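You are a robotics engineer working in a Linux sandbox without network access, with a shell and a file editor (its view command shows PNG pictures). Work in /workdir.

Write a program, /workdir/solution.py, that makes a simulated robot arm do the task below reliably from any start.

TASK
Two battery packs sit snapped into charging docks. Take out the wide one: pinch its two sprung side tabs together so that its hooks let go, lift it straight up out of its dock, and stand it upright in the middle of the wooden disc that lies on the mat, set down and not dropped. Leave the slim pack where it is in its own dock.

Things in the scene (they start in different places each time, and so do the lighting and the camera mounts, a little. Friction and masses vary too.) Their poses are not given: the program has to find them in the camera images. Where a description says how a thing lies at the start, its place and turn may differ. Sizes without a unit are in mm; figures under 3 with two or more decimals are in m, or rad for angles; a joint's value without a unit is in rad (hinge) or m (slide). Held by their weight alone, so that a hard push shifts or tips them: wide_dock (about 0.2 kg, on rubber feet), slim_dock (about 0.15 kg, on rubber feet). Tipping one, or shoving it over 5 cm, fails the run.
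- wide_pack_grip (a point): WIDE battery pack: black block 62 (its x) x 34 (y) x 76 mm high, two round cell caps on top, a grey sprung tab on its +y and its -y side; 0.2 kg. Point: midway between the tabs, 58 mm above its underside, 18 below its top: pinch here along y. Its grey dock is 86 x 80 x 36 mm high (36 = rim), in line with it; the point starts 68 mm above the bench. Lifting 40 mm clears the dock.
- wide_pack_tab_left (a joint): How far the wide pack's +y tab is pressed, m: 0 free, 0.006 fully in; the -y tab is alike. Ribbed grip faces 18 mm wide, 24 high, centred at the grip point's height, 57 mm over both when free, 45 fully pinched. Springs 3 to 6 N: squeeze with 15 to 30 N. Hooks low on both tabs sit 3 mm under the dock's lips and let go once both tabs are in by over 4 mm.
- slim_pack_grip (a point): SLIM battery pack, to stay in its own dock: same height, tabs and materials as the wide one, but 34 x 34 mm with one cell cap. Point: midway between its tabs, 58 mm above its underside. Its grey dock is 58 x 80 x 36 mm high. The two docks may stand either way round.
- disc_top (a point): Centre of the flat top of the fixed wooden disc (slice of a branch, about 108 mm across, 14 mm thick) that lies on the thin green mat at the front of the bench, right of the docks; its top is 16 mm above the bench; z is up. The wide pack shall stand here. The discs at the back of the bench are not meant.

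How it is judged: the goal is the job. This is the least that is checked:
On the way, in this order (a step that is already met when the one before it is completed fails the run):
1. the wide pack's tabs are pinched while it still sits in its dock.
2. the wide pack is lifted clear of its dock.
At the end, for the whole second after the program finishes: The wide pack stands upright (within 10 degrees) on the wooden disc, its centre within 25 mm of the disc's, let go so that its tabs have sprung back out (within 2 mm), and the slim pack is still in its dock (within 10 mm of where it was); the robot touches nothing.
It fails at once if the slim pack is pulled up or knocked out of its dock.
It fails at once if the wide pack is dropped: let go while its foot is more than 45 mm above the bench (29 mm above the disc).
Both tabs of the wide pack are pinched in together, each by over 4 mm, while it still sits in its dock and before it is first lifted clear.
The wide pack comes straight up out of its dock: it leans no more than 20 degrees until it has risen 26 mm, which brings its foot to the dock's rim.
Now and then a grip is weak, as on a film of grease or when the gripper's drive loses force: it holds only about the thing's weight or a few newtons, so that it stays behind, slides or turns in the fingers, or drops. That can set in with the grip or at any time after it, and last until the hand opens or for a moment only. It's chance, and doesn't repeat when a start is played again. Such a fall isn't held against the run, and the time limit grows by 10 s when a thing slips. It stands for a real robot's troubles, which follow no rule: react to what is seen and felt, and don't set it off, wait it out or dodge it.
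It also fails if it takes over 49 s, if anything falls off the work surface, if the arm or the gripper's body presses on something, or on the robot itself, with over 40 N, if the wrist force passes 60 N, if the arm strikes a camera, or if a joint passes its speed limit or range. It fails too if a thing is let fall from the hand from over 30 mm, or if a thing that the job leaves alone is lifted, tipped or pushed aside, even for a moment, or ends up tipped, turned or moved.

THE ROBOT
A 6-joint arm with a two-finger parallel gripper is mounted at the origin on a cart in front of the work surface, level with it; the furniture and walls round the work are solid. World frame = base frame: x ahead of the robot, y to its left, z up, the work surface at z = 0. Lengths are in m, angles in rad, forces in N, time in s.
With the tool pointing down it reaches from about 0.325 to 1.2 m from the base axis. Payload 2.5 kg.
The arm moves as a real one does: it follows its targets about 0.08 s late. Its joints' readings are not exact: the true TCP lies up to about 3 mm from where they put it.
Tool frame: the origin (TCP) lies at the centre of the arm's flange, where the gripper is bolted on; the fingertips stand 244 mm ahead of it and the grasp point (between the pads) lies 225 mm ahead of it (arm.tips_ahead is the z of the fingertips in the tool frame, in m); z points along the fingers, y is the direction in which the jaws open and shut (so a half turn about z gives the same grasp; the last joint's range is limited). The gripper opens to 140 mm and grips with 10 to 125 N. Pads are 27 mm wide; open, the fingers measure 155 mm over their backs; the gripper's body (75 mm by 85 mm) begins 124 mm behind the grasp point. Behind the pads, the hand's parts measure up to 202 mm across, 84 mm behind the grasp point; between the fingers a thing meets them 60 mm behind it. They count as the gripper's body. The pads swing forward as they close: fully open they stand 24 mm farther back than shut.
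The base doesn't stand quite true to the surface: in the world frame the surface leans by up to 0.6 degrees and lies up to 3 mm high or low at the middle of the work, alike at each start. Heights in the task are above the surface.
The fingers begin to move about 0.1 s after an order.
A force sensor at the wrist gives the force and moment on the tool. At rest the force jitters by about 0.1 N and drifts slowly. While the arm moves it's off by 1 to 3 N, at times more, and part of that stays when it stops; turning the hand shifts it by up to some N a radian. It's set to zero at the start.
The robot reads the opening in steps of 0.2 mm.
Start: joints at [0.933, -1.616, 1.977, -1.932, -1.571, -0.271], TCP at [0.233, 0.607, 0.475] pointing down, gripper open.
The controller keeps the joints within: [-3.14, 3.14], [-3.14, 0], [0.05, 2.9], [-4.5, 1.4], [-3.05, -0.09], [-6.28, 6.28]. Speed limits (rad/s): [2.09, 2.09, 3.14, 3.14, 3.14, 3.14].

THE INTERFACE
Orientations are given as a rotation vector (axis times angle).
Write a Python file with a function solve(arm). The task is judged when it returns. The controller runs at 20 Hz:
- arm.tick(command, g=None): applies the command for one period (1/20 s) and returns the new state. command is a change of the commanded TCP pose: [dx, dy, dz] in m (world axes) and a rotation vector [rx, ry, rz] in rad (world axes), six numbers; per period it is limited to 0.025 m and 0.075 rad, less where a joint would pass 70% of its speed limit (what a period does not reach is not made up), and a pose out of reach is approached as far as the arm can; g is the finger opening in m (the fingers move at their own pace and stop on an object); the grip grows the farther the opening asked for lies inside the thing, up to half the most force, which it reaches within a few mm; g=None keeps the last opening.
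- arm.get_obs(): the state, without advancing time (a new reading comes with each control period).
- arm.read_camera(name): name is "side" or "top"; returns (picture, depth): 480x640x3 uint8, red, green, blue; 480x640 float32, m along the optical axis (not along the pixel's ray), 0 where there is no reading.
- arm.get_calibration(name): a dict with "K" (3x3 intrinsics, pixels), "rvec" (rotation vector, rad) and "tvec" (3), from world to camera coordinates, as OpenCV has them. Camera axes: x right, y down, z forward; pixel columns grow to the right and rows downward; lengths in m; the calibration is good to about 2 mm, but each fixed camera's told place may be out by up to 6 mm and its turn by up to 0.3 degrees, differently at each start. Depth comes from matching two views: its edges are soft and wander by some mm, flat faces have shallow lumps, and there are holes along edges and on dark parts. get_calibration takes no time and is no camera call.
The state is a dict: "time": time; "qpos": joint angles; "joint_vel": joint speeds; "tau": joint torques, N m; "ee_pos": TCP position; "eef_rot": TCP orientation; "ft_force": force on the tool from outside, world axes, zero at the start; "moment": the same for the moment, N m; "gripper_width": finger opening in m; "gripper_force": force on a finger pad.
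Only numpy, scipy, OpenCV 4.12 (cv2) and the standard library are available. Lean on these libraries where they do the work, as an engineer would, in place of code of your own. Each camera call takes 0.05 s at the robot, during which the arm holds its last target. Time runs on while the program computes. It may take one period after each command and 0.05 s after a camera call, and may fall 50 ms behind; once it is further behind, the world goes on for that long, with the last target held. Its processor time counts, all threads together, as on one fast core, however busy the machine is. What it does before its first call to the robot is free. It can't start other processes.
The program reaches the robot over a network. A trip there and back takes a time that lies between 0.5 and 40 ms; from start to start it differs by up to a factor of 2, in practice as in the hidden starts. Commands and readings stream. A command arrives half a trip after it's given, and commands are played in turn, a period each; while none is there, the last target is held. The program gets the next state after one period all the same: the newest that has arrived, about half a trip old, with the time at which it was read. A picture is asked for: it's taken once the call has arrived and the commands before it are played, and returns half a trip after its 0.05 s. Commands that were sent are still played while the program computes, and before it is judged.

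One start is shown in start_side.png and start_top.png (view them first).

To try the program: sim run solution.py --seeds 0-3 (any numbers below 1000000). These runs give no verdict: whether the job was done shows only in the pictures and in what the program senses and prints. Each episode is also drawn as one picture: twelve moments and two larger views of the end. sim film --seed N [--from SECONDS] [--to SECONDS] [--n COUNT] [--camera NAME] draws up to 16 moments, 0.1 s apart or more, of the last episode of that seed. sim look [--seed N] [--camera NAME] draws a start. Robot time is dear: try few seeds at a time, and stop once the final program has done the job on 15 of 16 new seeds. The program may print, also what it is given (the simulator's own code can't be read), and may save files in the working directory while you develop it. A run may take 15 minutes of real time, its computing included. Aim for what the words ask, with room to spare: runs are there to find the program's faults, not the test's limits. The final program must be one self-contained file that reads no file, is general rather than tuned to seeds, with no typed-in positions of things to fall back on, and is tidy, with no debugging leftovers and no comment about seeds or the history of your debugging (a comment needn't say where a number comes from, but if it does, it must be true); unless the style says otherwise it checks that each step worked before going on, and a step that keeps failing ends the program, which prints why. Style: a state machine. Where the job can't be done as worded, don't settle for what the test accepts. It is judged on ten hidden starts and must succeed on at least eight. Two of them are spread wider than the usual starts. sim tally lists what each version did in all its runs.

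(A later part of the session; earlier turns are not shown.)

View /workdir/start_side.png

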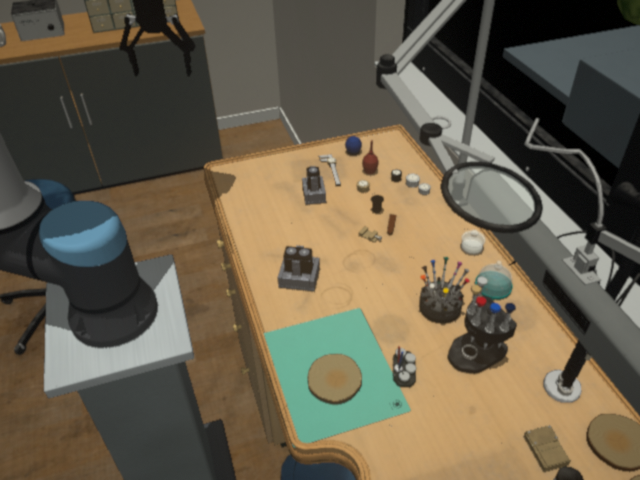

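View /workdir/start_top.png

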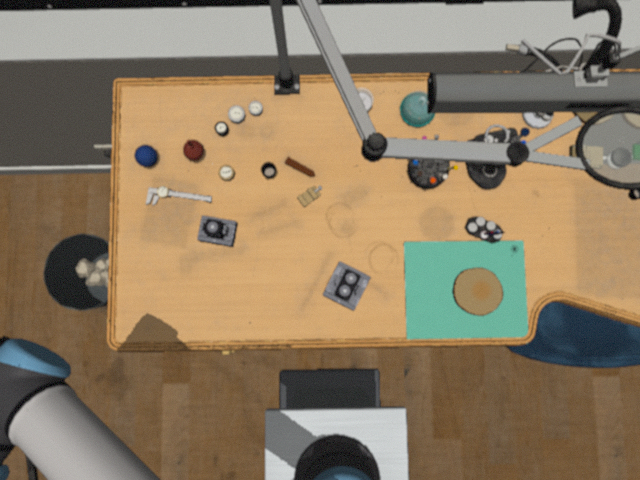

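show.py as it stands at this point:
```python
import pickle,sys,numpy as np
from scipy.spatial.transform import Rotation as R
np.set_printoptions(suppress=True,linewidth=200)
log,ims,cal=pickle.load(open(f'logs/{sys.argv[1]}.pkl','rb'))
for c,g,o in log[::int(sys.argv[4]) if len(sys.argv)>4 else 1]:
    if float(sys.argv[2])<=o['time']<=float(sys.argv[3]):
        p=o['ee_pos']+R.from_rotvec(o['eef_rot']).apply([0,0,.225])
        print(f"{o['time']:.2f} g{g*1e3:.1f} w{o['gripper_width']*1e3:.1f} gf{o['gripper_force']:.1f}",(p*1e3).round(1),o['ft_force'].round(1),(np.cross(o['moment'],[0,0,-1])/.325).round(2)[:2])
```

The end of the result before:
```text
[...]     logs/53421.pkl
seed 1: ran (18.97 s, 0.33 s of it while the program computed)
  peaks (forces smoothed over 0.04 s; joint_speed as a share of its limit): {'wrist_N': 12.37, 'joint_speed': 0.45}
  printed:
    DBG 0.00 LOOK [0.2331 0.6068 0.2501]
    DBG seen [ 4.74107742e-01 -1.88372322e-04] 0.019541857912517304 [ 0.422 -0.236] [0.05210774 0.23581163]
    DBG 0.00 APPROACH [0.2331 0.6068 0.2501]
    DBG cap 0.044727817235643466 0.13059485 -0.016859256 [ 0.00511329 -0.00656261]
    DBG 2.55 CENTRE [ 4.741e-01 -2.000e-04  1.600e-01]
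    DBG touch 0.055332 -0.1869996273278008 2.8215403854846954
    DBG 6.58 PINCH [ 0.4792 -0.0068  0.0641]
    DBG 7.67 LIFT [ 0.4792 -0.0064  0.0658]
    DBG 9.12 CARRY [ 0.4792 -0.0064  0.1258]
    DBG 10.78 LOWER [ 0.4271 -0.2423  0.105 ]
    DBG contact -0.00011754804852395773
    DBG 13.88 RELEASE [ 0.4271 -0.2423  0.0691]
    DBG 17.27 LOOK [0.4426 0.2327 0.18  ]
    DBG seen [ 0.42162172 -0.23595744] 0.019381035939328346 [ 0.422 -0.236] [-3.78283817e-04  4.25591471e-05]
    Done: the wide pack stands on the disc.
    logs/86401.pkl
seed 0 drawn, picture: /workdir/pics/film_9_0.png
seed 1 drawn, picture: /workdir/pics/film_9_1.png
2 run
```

View /workdir/pics/film_9_0.png

```bash
cd /workdir; python3 show.py 53421 5.7 9.3; python3 show.py 53421 9.3 16.2 4;python3 show.py 53421 16.2 17.6; echo; python3 show.py 86401 5.9 8.3
```

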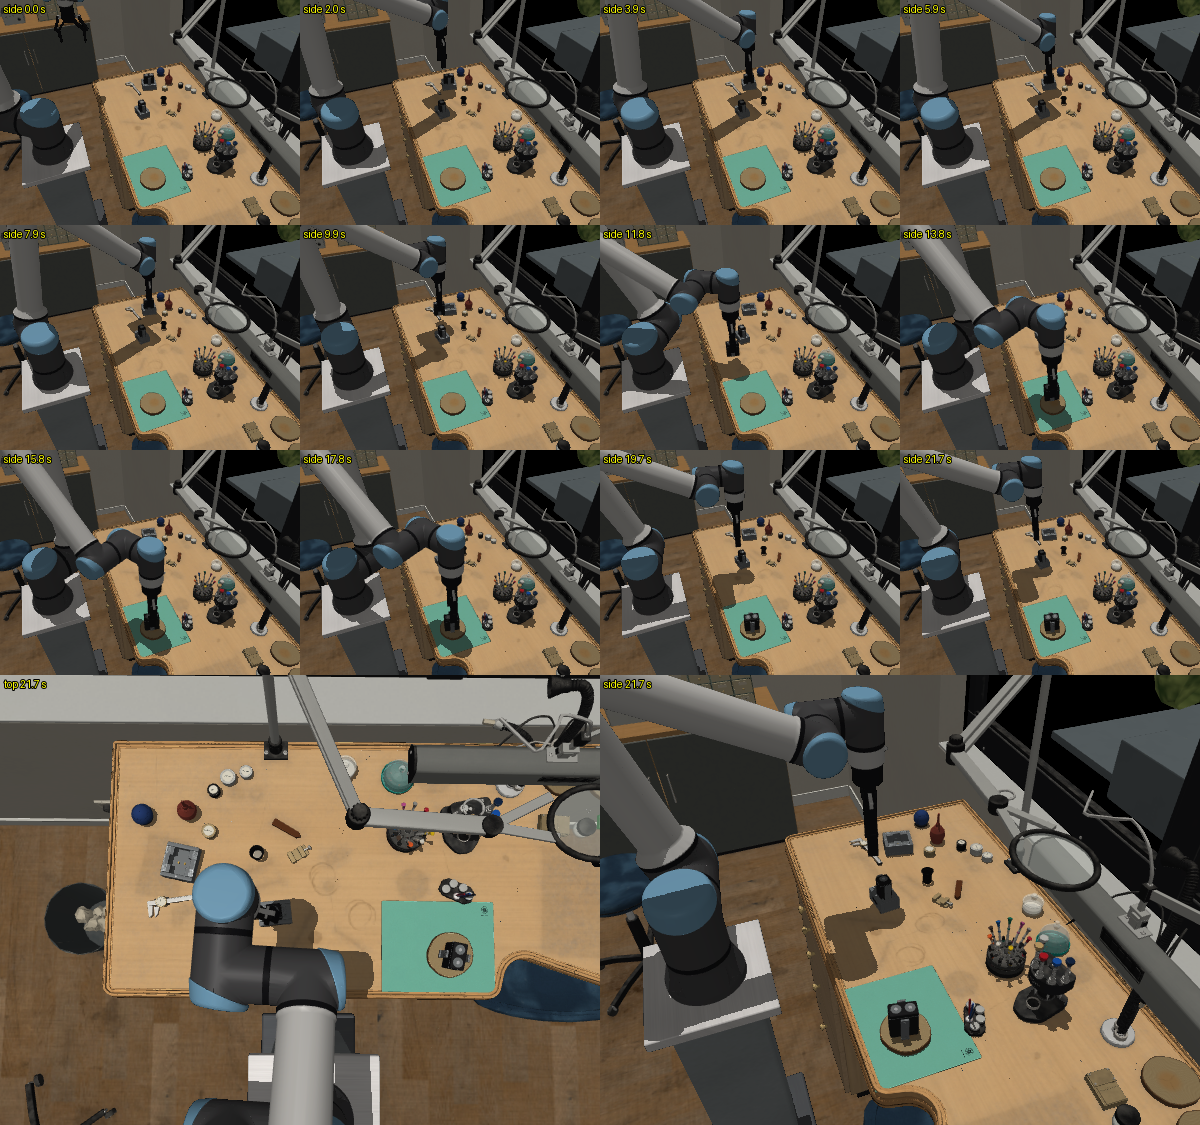

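```text
5.70 g65.0 w67.2 gf0.0 [618.2 332.   66.9] [ 3.7 -4.5 -0.2] [ 0.44 -0.49]
5.75 g64.0 w66.1 gf0.0 [618.2 332.   66.9] [ 3.8 -4.6 -0.3] [ 0.43 -0.5 ]
5.80 g63.0 w65.1 gf0.0 [618.2 332.   66.9] [ 3.8 -4.5 -0.3] [ 0.43 -0.47]
5.85 g62.0 w64.0 gf0.0 [618.2 332.   66.9] [ 3.8 -4.6 -0.3] [ 0.41 -0.5 ]
5.90 g61.0 w63.2 gf0.0 [618.2 332.   66.9] [ 3.8 -4.5 -0.2] [ 0.42 -0.52]
5.95 g60.0 w62.1 gf0.0 [618.2 332.   66.9] [ 3.9 -4.6 -0.3] [ 0.4  -0.48]
6.00 g59.0 w61.1 gf0.0 [618.1 332.   66.9] [ 4.  -4.6 -0.2] [ 0.4  -0.48]
6.05 g58.0 w60.2 gf0.2 [618.2 332.   66.9] [ 3.7 -4.9  0.1] [ 0.36 -0.76]
6.10 g57.0 w59.1 gf0.1 [618.2 332.   66.9] [ 3.8 -4.3 -0.1] [ 0.37 -0.63]
6.15 g56.0 w58.1 gf1.1 [618.2 332.   66.9] [ 3.3 -6.5  1.9] [-0.23 -2.77]
6.20 g58.1 w57.2 gf1.4 [618.2 331.9  66.9] [ 2.9 -7.2  2.8] [-0.65 -3.43]
6.25 g58.1 w56.2 gf1.5 [618.3 331.8  67. ] [ 2.7 -7.4  2.9] [-0.69 -3.6 ]
6.30 g58.1 w57.9 gf0.1 [618.2 331.7  67. ] [ 3.7 -4.8 -0.5] [ 0.48 -0.69]
6.35 g57.1 w58.1 gf0.1 [618.1 331.6  66.9] [ 3.9 -4.6 -0.2] [ 0.49 -0.68]
6.40 g56.1 w58.1 gf0.1 [618.1 331.5  66.9] [ 4.  -4.7 -0.3] [ 0.53 -0.64]
6.45 g55.1 w57.2 gf1.1 [618.1 331.4  66.9] [ 3.2 -6.4  2.2] [-0.24 -2.72]
6.50 g54.1 w56.2 gf1.4 [618.1 331.4  66.9] [ 2.9 -7.1  2.8] [-0.62 -3.42]
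6.55 g53.1 w55.3 gf1.6 [618.1 331.3  66.9] [ 2.7 -7.4  3.1] [-0.68 -3.47]
6.60 g52.1 w54.3 gf3.0 [618.2 331.3  67. ] [ 2.7 -4.8  4. ] [-0.81 -0.58]
6.65 g51.1 w53.4 gf3.3 [618.2 331.3  67.1] [ 2.4 -4.7  5. ] [-1.18 -0.55]
6.70 g50.1 w52.4 gf3.5 [618.2 331.3  67.1] [ 2.2 -4.4  6.2] [-1.65 -0.45]
6.75 g49.1 w51.3 gf3.7 [618.2 331.3  67.2] [ 1.6 -4.3  7. ] [-2.06 -0.4 ]
6.80 g48.1 w50.5 gf3.9 [618.2 331.3  67.3] [ 1.3 -4.3  7. ] [-2.04 -0.34]
6.85 g47.1 w49.4 gf4.1 [618.3 331.3  67.4] [ 1.4 -4.3  7.5] [-2.29 -0.27]
6.90 g46.1 w48.3 gf4.4 [618.3 331.2  67.5] [ 0.8 -4.3  8.1] [-2.44 -0.27]
6.95 g45.1 w47.3 gf4.6 [618.3 331.2  67.6] [ 0.8 -4.2  8.1] [-2.55 -0.27]
7.00 g44.1 w46.4 gf4.8 [618.3 331.2  67.7] [ 0.8 -4.1  8. ] [-2.62 -0.28]
7.05 g43.5 w45.4 gf5.0 [618.3 331.2  67.8] [ 0.8 -4.4  8. ] [-2.59 -0.28]
7.10 g42.9 w44.5 gf5.6 [618.3 331.2  67.9] [ 0.5 -4.8  8.8] [-2.94 -1.12]
7.15 g42.3 w43.9 gf6.1 [618.3 331.1  68. ] [ 1.3 -5.6  7.8] [-2.14 -1.97]
7.20 g41.7 w43.2 gf6.7 [618.3 331.   68.1] [ 1.9 -5.7  6.9] [-1.54 -2.21]
7.25 g41.1 w42.6 gf9.6 [618.3 331.   68.2] [ 1.2 -5.4  7.4] [-2.33 -1.74]
7.30 g40.6 w42.2 gf12.7 [618.3 330.9  68.3] [ 1.1 -5.2  8. ] [-2.6 -1.3]
7.35 g40.2 w41.8 gf15.8 [618.3 330.9  68.5] [ 1.  -4.8  8.7] [-2.78 -0.89]
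7.40 g40.0 w41.3 gf18.3 [618.3 330.9  68.6] [ 1.  -4.5  8.6] [-2.65 -0.39]
7.45 g39.8 w40.9 gf20.1 [618.3 330.9  68.7] [ 1.5 -4.   7.7] [-2.21  0.09]
7.50 g39.7 w40.7 gf21.2 [618.3 330.9  68.7] [ 2.1 -3.7  6.7] [-1.6   0.59]
7.55 g39.7 w40.7 gf21.8 [618.3 330.8  68.8] [ 2.7 -3.2  5.6] [-0.92  0.89]
7.60 g39.7 w40.5 gf22.1 [618.2 330.9  68.8] [ 3.2 -3.2  4.5] [-0.29  1.08]
7.65 g39.7 w40.5 gf21.9 [618.2 330.9  68.9] [ 4.2 -3.3  2. ] [0.76 0.96]
7.70 g39.7 w40.5 gf21.4 [618.  330.7  69. ] [ 4.  -4.3 -2. ] [ 0.53 -0.41]
7.75 g39.7 w40.5 gf21.4 [617.8 330.6  69.4] [ 3.6 -4.3 -2.1] [ 0.4  -0.47]
7.80 g39.7 w40.5 gf21.4 [617.7 330.6  70.1] [ 4.1 -4.  -1.9] [ 0.43 -0.47]
7.85 g39.7 w40.5 gf21.4 [617.7 330.6  70.9] [ 4.2 -4.4 -1.6] [ 0.46 -0.46]
7.90 g39.7 w40.5 gf21.4 [617.7 330.6  71.8] [ 3.9 -4.  -1.4] [ 0.47 -0.47]
7.95 g39.7 w40.5 gf21.4 [617.7 330.6  72.6] [ 3.6 -4.4 -1.7] [ 0.39 -0.46]
8.00 g39.7 w40.5 gf21.4 [617.7 330.6  73.4] [ 3.4 -4.7 -1.5] [ 0.37 -0.46]
8.05 g39.7 w40.5 gf21.4 [617.8 330.6  74. ] [ 3.8 -4.2 -1.8] [ 0.44 -0.42]
8.10 g39.7 w40.5 gf21.4 [617.8 330.6  74.3] [ 4.1 -4.2 -1.5] [ 0.47 -0.44]
8.15 g39.7 w40.5 gf21.4 [617.7 330.6  74.6] [ 3.6 -4.5 -2. ] [ 0.45 -0.45]
8.20 g39.7 w40.5 gf21.4 [617.7 330.6  75.3] [ 3.5 -4.3 -2.1] [ 0.43 -0.46]
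8.25 g39.7 w40.5 gf21.4 [617.6 330.6  76.8] [ 3.7 -5.1 -2.3] [ 0.39 -0.5 ]
8.30 g39.7 w40.5 gf21.4 [617.5 330.6  79.3] [ 4.1 -4.9 -2.2] [ 0.41 -0.47]
8.35 g39.7 w40.5 gf21.4 [617.5 330.5  82.8] [ 2.9 -5.7 -1.7] [ 0.44 -0.5 ]
8.40 g39.7 w40.5 gf21.4 [617.6 330.6  87.2] [ 3.5 -4.7 -1.2] [ 0.38 -0.45]
8.45 g39.7 w40.5 gf21.4 [617.6 330.6  91.9] [ 2.7 -4.7 -1.5] [ 0.4  -0.47]
8.50 g39.7 w40.5 gf21.4 [617.7 330.6  96.8] [ 3.7 -4.2 -1.8] [ 0.46 -0.44]
8.55 g39.7 w40.5 gf21.4 [617.7 330.6 101.8] [ 3.9 -4.9 -2. ] [ 0.42 -0.45]
8.60 g39.7 w40.5 gf21.4 [617.7 330.6 106.7] [ 4.1 -5.4 -2.5] [ 0.42 -0.53]
8.65 g39.7 w40.5 gf21.4 [617.8 330.6 111.6] [ 3.5 -6.4 -2.5] [ 0.39 -0.48]
8.70 g39.7 w40.5 gf21.4 [617.8 330.6 116.3] [ 3.5 -5.4 -1. ] [ 0.36 -0.49]
8.75 g39.7 w40.5 gf21.4 [617.8 330.6 120.5] [ 4.7 -4.2 -1.1] [ 0.43 -0.47]
8.80 g39.7 w40.5 gf21.4 [617.9 330.7 123.9] [ 4.2 -4.3 -1.5] [ 0.43 -0.48]
8.85 g39.7 w40.5 gf21.4 [617.9 330.7 126.2] [ 3.1 -4.2 -1.6] [ 0.42 -0.47]
8.90 g39.7 w40.5 gf21.4 [617.9 330.7 127.6] [ 3.6 -4.8 -1.5] [ 0.42 -0.47]
8.95 g39.7 w40.5 gf21.4 [617.9 330.7 128.2] [ 3.  -4.8 -1.5] [ 0.4  -0.48]
9.00 g39.7 w40.5 gf21.4 [617.9 330.7 128.4] [ 3.5 -4.9 -1.5] [ 0.42 -0.48]
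9.05 g39.7 w40.5 gf21.4 [617.8 330.6 128.3] [ 3.3 -5.  -1.8] [ 0.42 -0.46]
9.10 g39.7 w40.5 gf21.4 [617.7 330.5 128.3] [ 3.5 -4.5 -1.8] [ 0.46 -0.4 ]
9.15 g39.7 w40.5 gf21.4 [617.3 330.2 128.3] [ 4.3 -4.1 -1.6] [ 0.65 -0.19]
9.20 g39.7 w40.5 gf21.4 [616.2 329.1 128.3] [ 4.7 -4.4 -1.8] [ 0.85 -0.02]
9.25 g39.7 w40.5 gf21.4 [613.9 326.8 128.2] [ 4.8 -3.6 -1.5] [0.91 0.06]
9.30 g39.7 w40.5 gf21.4 [610.2 323.2 128.2] [ 4.6 -3.9 -2.3] [0.97 0.06]
9.40 g39.7 w40.5 gf21.4 [599.  312.2 128.1] [ 2.6 -4.4 -0.2] [ 0.65 -0.28]
9.60 g39.7 w40.5 gf21.4 [571.3 284.6 127.9] [ 5.7 -5.7  0.4] [ 0.41 -0.51]
9.80 g39.7 w40.5 gf21.4 [543.3 256.9 125.2] [ 3.8 -4.4 -0.6] [ 0.48 -0.53]
10.00 g39.7 w40.5 gf21.4 [514.8 231.3 115.6] [ 3.9 -3.2 -2.6] [ 0.56 -0.65]
10.20 g39.7 w40.5 gf21.4 [480.9 212.7 108.2] [ 3.3 -3.8 -2.9] [ 0.48 -0.71]
10.40 g39.7 w40.5 gf21.4 [443.5 200.6 107.5] [ 3.  -3.1 -1. ] [ 0.37 -0.13]
10.60 g39.7 w40.5 gf21.4 [410.9 178.8 107.4] [ 4.  -4.9 -1.5] [ 0.19 -0.24]
10.80 g39.7 w40.5 gf21.4 [390.5 145.7 107.1] [ 1.5 -6.2 -1.1] [ 0.01 -0.38]
11.00 g39.7 w40.5 gf21.4 [387.4 106.7 106.7] [ 3.5 -4.9 -2.4] [ 0.2  -0.51]
11.20 g39.7 w40.5 gf21.4 [392.7  67.5 106.4] [ 2.3 -3.1 -2.6] [ 0.5  -0.44]
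11.40 g39.7 w40.5 gf21.4 [395.2  28.1 106. ] [ 4.  -5.3 -2.6] [ 0.51 -0.5 ]
11.60 g39.7 w40.5 gf21.4 [395.3 -11.5 105.6] [ 2.9 -4.6 -1.4] [ 0.39 -0.48]
11.80 g39.7 w40.5 gf21.4 [395.3 -51.  105.3] [ 3.2 -4.5 -1.2] [ 0.43 -0.49]
12.00 g39.7 w40.5 gf21.4 [395.3 -90.5 104.9] [ 4.2 -5.7 -2.7] [ 0.44 -0.49]
12.20 g39.7 w40.5 gf21.4 [ 395.3 -130.1  104.6] [ 3.9 -5.5 -0.2] [ 0.4  -0.45]
12.40 g39.7 w40.5 gf21.4 [ 395.3 -169.6  104.2] [ 2.3 -3.7 -3.1] [ 0.42 -0.5 ]
12.60 g39.7 w40.5 gf21.4 [ 395.3 -209.2  103.9] [ 4.  -2.9 -0.8] [ 0.41 -0.49]
12.80 g39.7 w40.5 gf21.4 [ 395.3 -248.7  103.9] [ 2.9 -3.9 -1.7] [ 0.47 -0.49]
13.00 g39.7 w40.5 gf21.4 [ 395.2 -288.2  104.7] [ 4.1 -5.7 -1.2] [ 0.51 -0.47]
13.20 g39.7 w40.5 gf21.4 [ 393.4 -322.5  105.3] [ 3.5 -5.9 -0.9] [ 0.46 -1.25]
13.40 g39.7 w40.5 gf21.4 [ 391.3 -331.3  105.2] [ 3.3 -4.6 -1.5] [ 0.32 -0.6 ]
13.60 g39.7 w40.5 gf21.4 [ 391.3 -331.3  105.2] [ 3.1 -4.3 -1.4] [ 0.36 -0.45]
13.80 g39.7 w40.5 gf21.4 [ 391.3 -331.3  102.8] [ 3.5 -4.9 -1.2] [ 0.41 -0.49]
14.00 g39.7 w40.5 gf21.4 [ 391.3 -331.2   99.5] [ 3.4 -4.  -0.9] [ 0.4  -0.49]
14.20 g39.7 w40.5 gf21.4 [ 391.3 -331.2   96.3] [ 3.6 -4.4 -1.4] [ 0.44 -0.49]
14.40 g39.7 w40.5 gf21.4 [ 391.3 -331.2   93.1] [ 4.  -5.2 -1.6] [ 0.42 -0.55]
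14.60 g39.7 w40.5 gf21.4 [ 391.3 -331.2   89.9] [ 3.6 -4.5 -1.6] [ 0.41 -0.52]
14.80 g39.7 w40.5 gf21.4 [ 391.3 -331.2   86.7] [ 3.7 -4.6 -1.3] [ 0.43 -0.52]
15.00 g39.7 w40.5 gf21.4 [ 391.3 -331.2   83.5] [ 3.4 -4.7 -1.7] [ 0.43 -0.52]
15.20 g39.7 w40.5 gf21.4 [ 391.3 -331.2   80.3] [ 3.6 -4.9 -1.3] [ 0.41 -0.51]
15.40 g39.7 w40.5 gf21.4 [ 391.3 -331.2   77.1] [ 3.6 -4.8 -1.4] [ 0.41 -0.56]
15.60 g39.7 w40.5 gf21.4 [ 391.3 -331.2   73.9] [ 4.1 -5.1 -1.5] [ 0.44 -0.53]
15.80 g39.7 w40.5 gf21.4 [ 391.3 -331.2   72.1] [ 4.  -4.2 -1.7] [ 0.44 -0.5 ]
16.00 g39.7 w40.5 gf21.4 [ 391.3 -331.2   70.7] [ 3.7 -4.2 -1.3] [ 0.42 -0.47]
16.20 g39.7 w40.5 gf21.4 [ 391.3 -331.2   69.3] [ 3.7 -4.6 -1.8] [ 0.43 -0.48]
16.20 g39.7 w40.5 gf21.4 [ 391.3 -331.2   69.3] [ 3.7 -4.6 -1.8] [ 0.43 -0.48]
16.25 g39.7 w40.5 gf21.4 [ 391.3 -331.2   69. ] [ 3.8 -4.7 -1.4] [ 0.46 -0.49]
16.30 g39.7 w40.5 gf21.4 [ 391.3 -331.2   68.6] [ 3.7 -4.7 -1.6] [ 0.39 -0.5 ]
16.35 g39.7 w40.5 gf21.4 [ 391.3 -331.2   68.3] [ 3.4 -4.7 -1.2] [ 0.37 -0.5 ]
16.40 g39.7 w40.5 gf21.4 [ 391.3 -331.2   67.9] [ 3.  -4.8 -1.4] [ 0.39 -0.51]
16.45 g39.7 w40.5 gf21.5 [ 391.3 -331.2   67.6] [ 3.2 -4.5 -1.1] [ 0.33 -0.44]
16.50 g39.7 w40.5 gf23.2 [ 391.3 -331.3   67.4] [ 2.4 -2.   8.2] [-1.11  1.91]
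16.55 g39.7 w40.5 gf24.1 [ 391.5 -331.6   67.3] [ 1.4 -0.7 13.4] [-2.02  3.35]
16.60 g39.7 w40.5 gf23.1 [ 391.5 -331.7   67.4] [ 2.3 -2.5  7.9] [-1.2   1.72]
16.65 g39.7 w40.5 gf22.3 [ 391.5 -331.6   67.4] [ 3.3 -4.3  3.4] [ 0.01 -0.59]
16.70 g42.7 w40.5 gf22.2 [ 391.5 -331.6   67.4] [ 3.6 -4.6  2.8] [ 0.31 -1.02]
16.75 g45.7 w40.5 gf22.2 [ 391.5 -331.6   67.4] [ 3.5 -4.5  2.9] [ 0.34 -1.01]
16.80 g48.7 w42.6 gf9.0 [ 391.4 -331.5   67.3] [ 3.8 -4.2 -1.7] [ 0.32 -0.44]
16.85 g51.7 w45.4 gf4.9 [ 391.3 -331.3   67.1] [ 3.8 -4.4 -1.5] [ 0.44 -0.46]
16.90 g54.7 w48.3 gf4.3 [ 391.3 -331.2   67.1] [ 4.  -4.4 -1.4] [ 0.45 -0.49]
16.95 g57.7 w51.3 gf3.6 [ 391.3 -331.2   67.1] [ 3.9 -4.6 -1.4] [ 0.46 -0.53]
17.00 g60.7 w54.3 gf3.0 [ 391.3 -331.2   67.1] [ 3.9 -4.7 -1.4] [ 0.46 -0.55]
17.05 g63.7 w57.2 gf0.0 [ 391.3 -331.3   67.1] [ 4.  -4.7  0.2] [ 0.46 -0.49]
17.10 g80.0 w60.4 gf0.0 [ 391.3 -331.3   67.1] [ 4.1 -4.4  0.3] [ 0.43 -0.51]
17.15 g80.0 w63.4 gf0.0 [ 391.3 -331.4   67.2] [ 3.7 -4.6  0.1] [ 0.42 -0.53]
17.20 g80.0 w69.5 gf0.0 [ 391.3 -331.4   67.2] [ 3.9 -4.6  0.3] [ 0.43 -0.5 ]
17.25 g80.0 w79.3 gf0.0 [ 391.3 -331.4   67.2] [ 3.6 -4.4  0.2] [ 0.43 -0.49]
17.30 g80.0 w79.9 gf0.0 [ 391.3 -331.4   67.2] [ 3.8 -4.6  0. ] [ 0.44 -0.52]
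17.35 g80.0 w79.9 gf0.0 [ 391.3 -331.3   67.3] [ 3.9 -4.7 -0.3] [ 0.44 -0.53]
17.40 g80.0 w79.9 gf0.0 [ 391.3 -331.3   67.7] [ 3.6 -4.8 -0.7] [ 0.44 -0.57]
17.45 g80.0 w79.9 gf0.0 [ 391.2 -331.2   69.1] [ 3.3 -5.  -1.6] [ 0.4  -0.61]
17.50 g80.0 w79.9 gf0.0 [ 391.2 -331.1   72.1] [ 3.7 -4.4 -1.7] [ 0.42 -0.6 ]
17.55 g80.0 w79.9 gf0.0 [ 391.1 -331.1   76.9] [ 3.7 -3.5 -2.8] [ 0.43 -0.53]
17.60 g80.0 w79.9 gf0.0 [ 391.1 -331.1   83.7] [ 3.6 -3.7 -2.8] [ 0.39 -0.46]

5.92 g63.0 w65.1 gf0.0 [479.2  -6.8  64.1] [-3.8  0.1 -0.2] [-0.05 -0.02]
5.97 g62.0 w64.2 gf0.0 [479.2  -6.8  64.1] [-3.9  0.1 -0.1] [-0.04 -0.01]
6.03 g61.0 w63.2 gf0.0 [479.2  -6.7  64.1] [-3.8  0.  -0.3] [-0.02 -0.03]
6.08 g60.0 w62.1 gf0.0 [479.2  -6.8  64.1] [-3.8  0.  -0. ] [-0.04 -0.  ]
6.12 g59.0 w61.3 gf0.0 [479.2  -6.8  64.1] [-3.7  0.1 -0.1] [-0.04 -0.01]
6.17 g58.0 w60.2 gf0.0 [479.2  -6.8  64.1] [-3.9  0.1 -0.1] [-0.03 -0.02]
6.22 g57.0 w59.1 gf0.0 [479.2  -6.7  64.1] [-3.7  0.2 -0.1] [-0.06 -0.04]
6.28 g56.0 w58.1 gf0.0 [479.2  -6.8  64.1] [-3.8  0.1  0. ] [-0.03 -0.04]
6.33 g55.0 w57.2 gf0.0 [479.2  -6.7  64.1] [-3.7  0.1 -0.1] [-0.02 -0.01]
6.38 g54.0 w56.2 gf0.3 [479.2  -6.8  64.2] [-3.8  0.3  0.4] [0.  0.3]
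6.42 g53.0 w55.3 gf2.8 [479.3  -6.8  64.2] [-4.7  0.3  5. ] [-1.59  0.15]
6.47 g55.3 w54.3 gf3.0 [479.4  -6.8  64.3] [-5.3  0.2  5.5] [-2.08  0.2 ]
6.53 g55.3 w53.2 gf3.3 [479.4  -6.9  64.3] [-5.4 -0.   6. ] [-2.22  0.18]
6.58 g55.3 w54.9 gf2.8 [479.4  -6.8  64.3] [-3.5  0.4 -0.5] [0.28 0.16]
6.62 g54.3 w55.3 gf2.8 [479.3  -6.8  64.2] [-2.8  0.3  0.7] [0.56 0.13]
6.67 g53.3 w55.3 gf2.8 [479.3  -6.8  64.2] [-3.   0.1  0.9] [0.38 0.17]
6.72 g52.3 w54.7 gf3.0 [479.4  -6.8  64.2] [-3.8 -0.2  4.1] [-0.46  0.19]
6.78 g51.3 w53.6 gf3.2 [479.4  -6.8  64.3] [-4.9  0.2  6.4] [-1.65  0.21]
6.83 g50.3 w52.6 gf3.4 [479.5  -6.9  64.3] [-5.1  0.2  6.5] [-1.89  0.23]
6.88 g49.3 w51.7 gf3.6 [479.5  -6.9  64.4] [-5.   0.3  6.9] [-2.02  0.25]
6.92 g48.3 w50.7 gf3.8 [479.5  -6.8  64.5] [-5.4  0.4  7.5] [-2.28  0.31]
6.97 g47.3 w49.6 gf4.1 [479.5  -6.8  64.6] [-5.6  0.3  8. ] [-2.38  0.2 ]
7.03 g46.3 w48.8 gf4.3 [479.5  -6.8  64.7] [-5.4  0.2  8.1] [-2.45  0.28]
7.08 g45.3 w47.7 gf4.5 [479.5  -6.8  64.8] [-5.5  0.2  8.6] [-2.58  0.27]
7.12 g44.3 w46.6 gf4.7 [479.5  -6.8  64.9] [-5.7  0.3  8.7] [-2.72  0.21]
7.17 g43.7 w45.8 gf4.9 [479.6  -6.8  65. ] [-5.8  0.2  8.3] [-2.69  0.21]
7.22 g43.1 w44.7 gf5.1 [479.5  -6.8  65.1] [-5.7 -0.2  8.1] [-2.66  0.19]
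7.28 g42.5 w44.1 gf5.3 [479.5  -6.8  65.1] [-5.3 -0.2  7.1] [-2.31  0.19]
7.33 g41.9 w43.5 gf5.9 [479.5  -6.8  65.2] [-5.2  0.7  7.1] [-2.    1.15]
7.38 g41.3 w43.0 gf8.4 [479.5  -6.7  65.3] [-5.8  1.   9. ] [-2.65  1.47]
7.42 g40.8 w42.4 gf11.4 [479.6  -6.7  65.4] [-6.2  0.7  9.6] [-3.16  1.27]
7.47 g40.4 w42.0 gf14.4 [479.6  -6.7  65.6] [-6.3  0.4 10.3] [-3.35  0.87]
7.53 g40.1 w41.6 gf17.1 [479.6  -6.7  65.7] [-6.7 -0.   9.8] [-3.44  0.25]
7.58 g39.9 w41.1 gf19.2 [479.6  -6.7  65.8] [-6.3 -0.5  8.9] [-3.1  -0.36]
7.62 g39.7 w40.9 gf20.5 [479.6  -6.6  65.9] [-5.6 -0.8  7. ] [-2.35 -0.89]
7.67 g39.7 w40.7 gf21.3 [479.5  -6.6  66. ] [-4.7 -1.5  5.2] [-1.46 -1.31]
7.72 g39.7 w40.5 gf21.7 [479.5  -6.6  66. ] [-3.8 -1.4  3.6] [-0.58 -1.44]
7.78 g39.7 w40.5 gf21.6 [479.5  -6.6  66.1] [-2.9 -0.9  1.3] [ 0.4  -0.76]
7.83 g39.7 w40.5 gf21.3 [479.3  -6.5  66.2] [-3.6  0.4 -1.2] [-0.  0.]
7.88 g39.7 w40.5 gf21.3 [479.1  -6.4  66.6] [-3.3  0.1 -2. ] [-0.06  0.  ]
7.92 g39.7 w40.5 gf21.3 [479.1  -6.4  67.4] [-3.6 -0.5 -1.5] [-0.02 -0.02]
7.97 g39.7 w40.5 gf21.3 [479.1  -6.4  68.2] [-2.9 -0.1 -1.3] [-0.    0.01]
8.03 g39.7 w40.5 gf21.3 [479.1  -6.4  69.1] [-3.3  0.5 -1.5] [-0.01  0.01]
8.07 g39.7 w40.5 gf21.3 [479.1  -6.4  69.9] [-3.8  0.4 -1.3] [ 0.01 -0.  ]
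8.12 g39.7 w40.5 gf21.3 [479.1  -6.4  70.7] [-3.   0.  -1.5] [ 0.   -0.01]
8.18 g39.7 w40.5 gf21.3 [479.1  -6.4  71.4] [-3.2  0.1 -1.2] [-0.   -0.03]
8.22 g39.7 w40.5 gf21.3 [479.1  -6.4  71.7] [-3.4  0.2 -1.6] [-0.    0.02]
8.28 g39.7 w40.5 gf21.3 [479.1  -6.4  71.9] [-3.7  0.1 -1.8] [-0.02  0.02]
```

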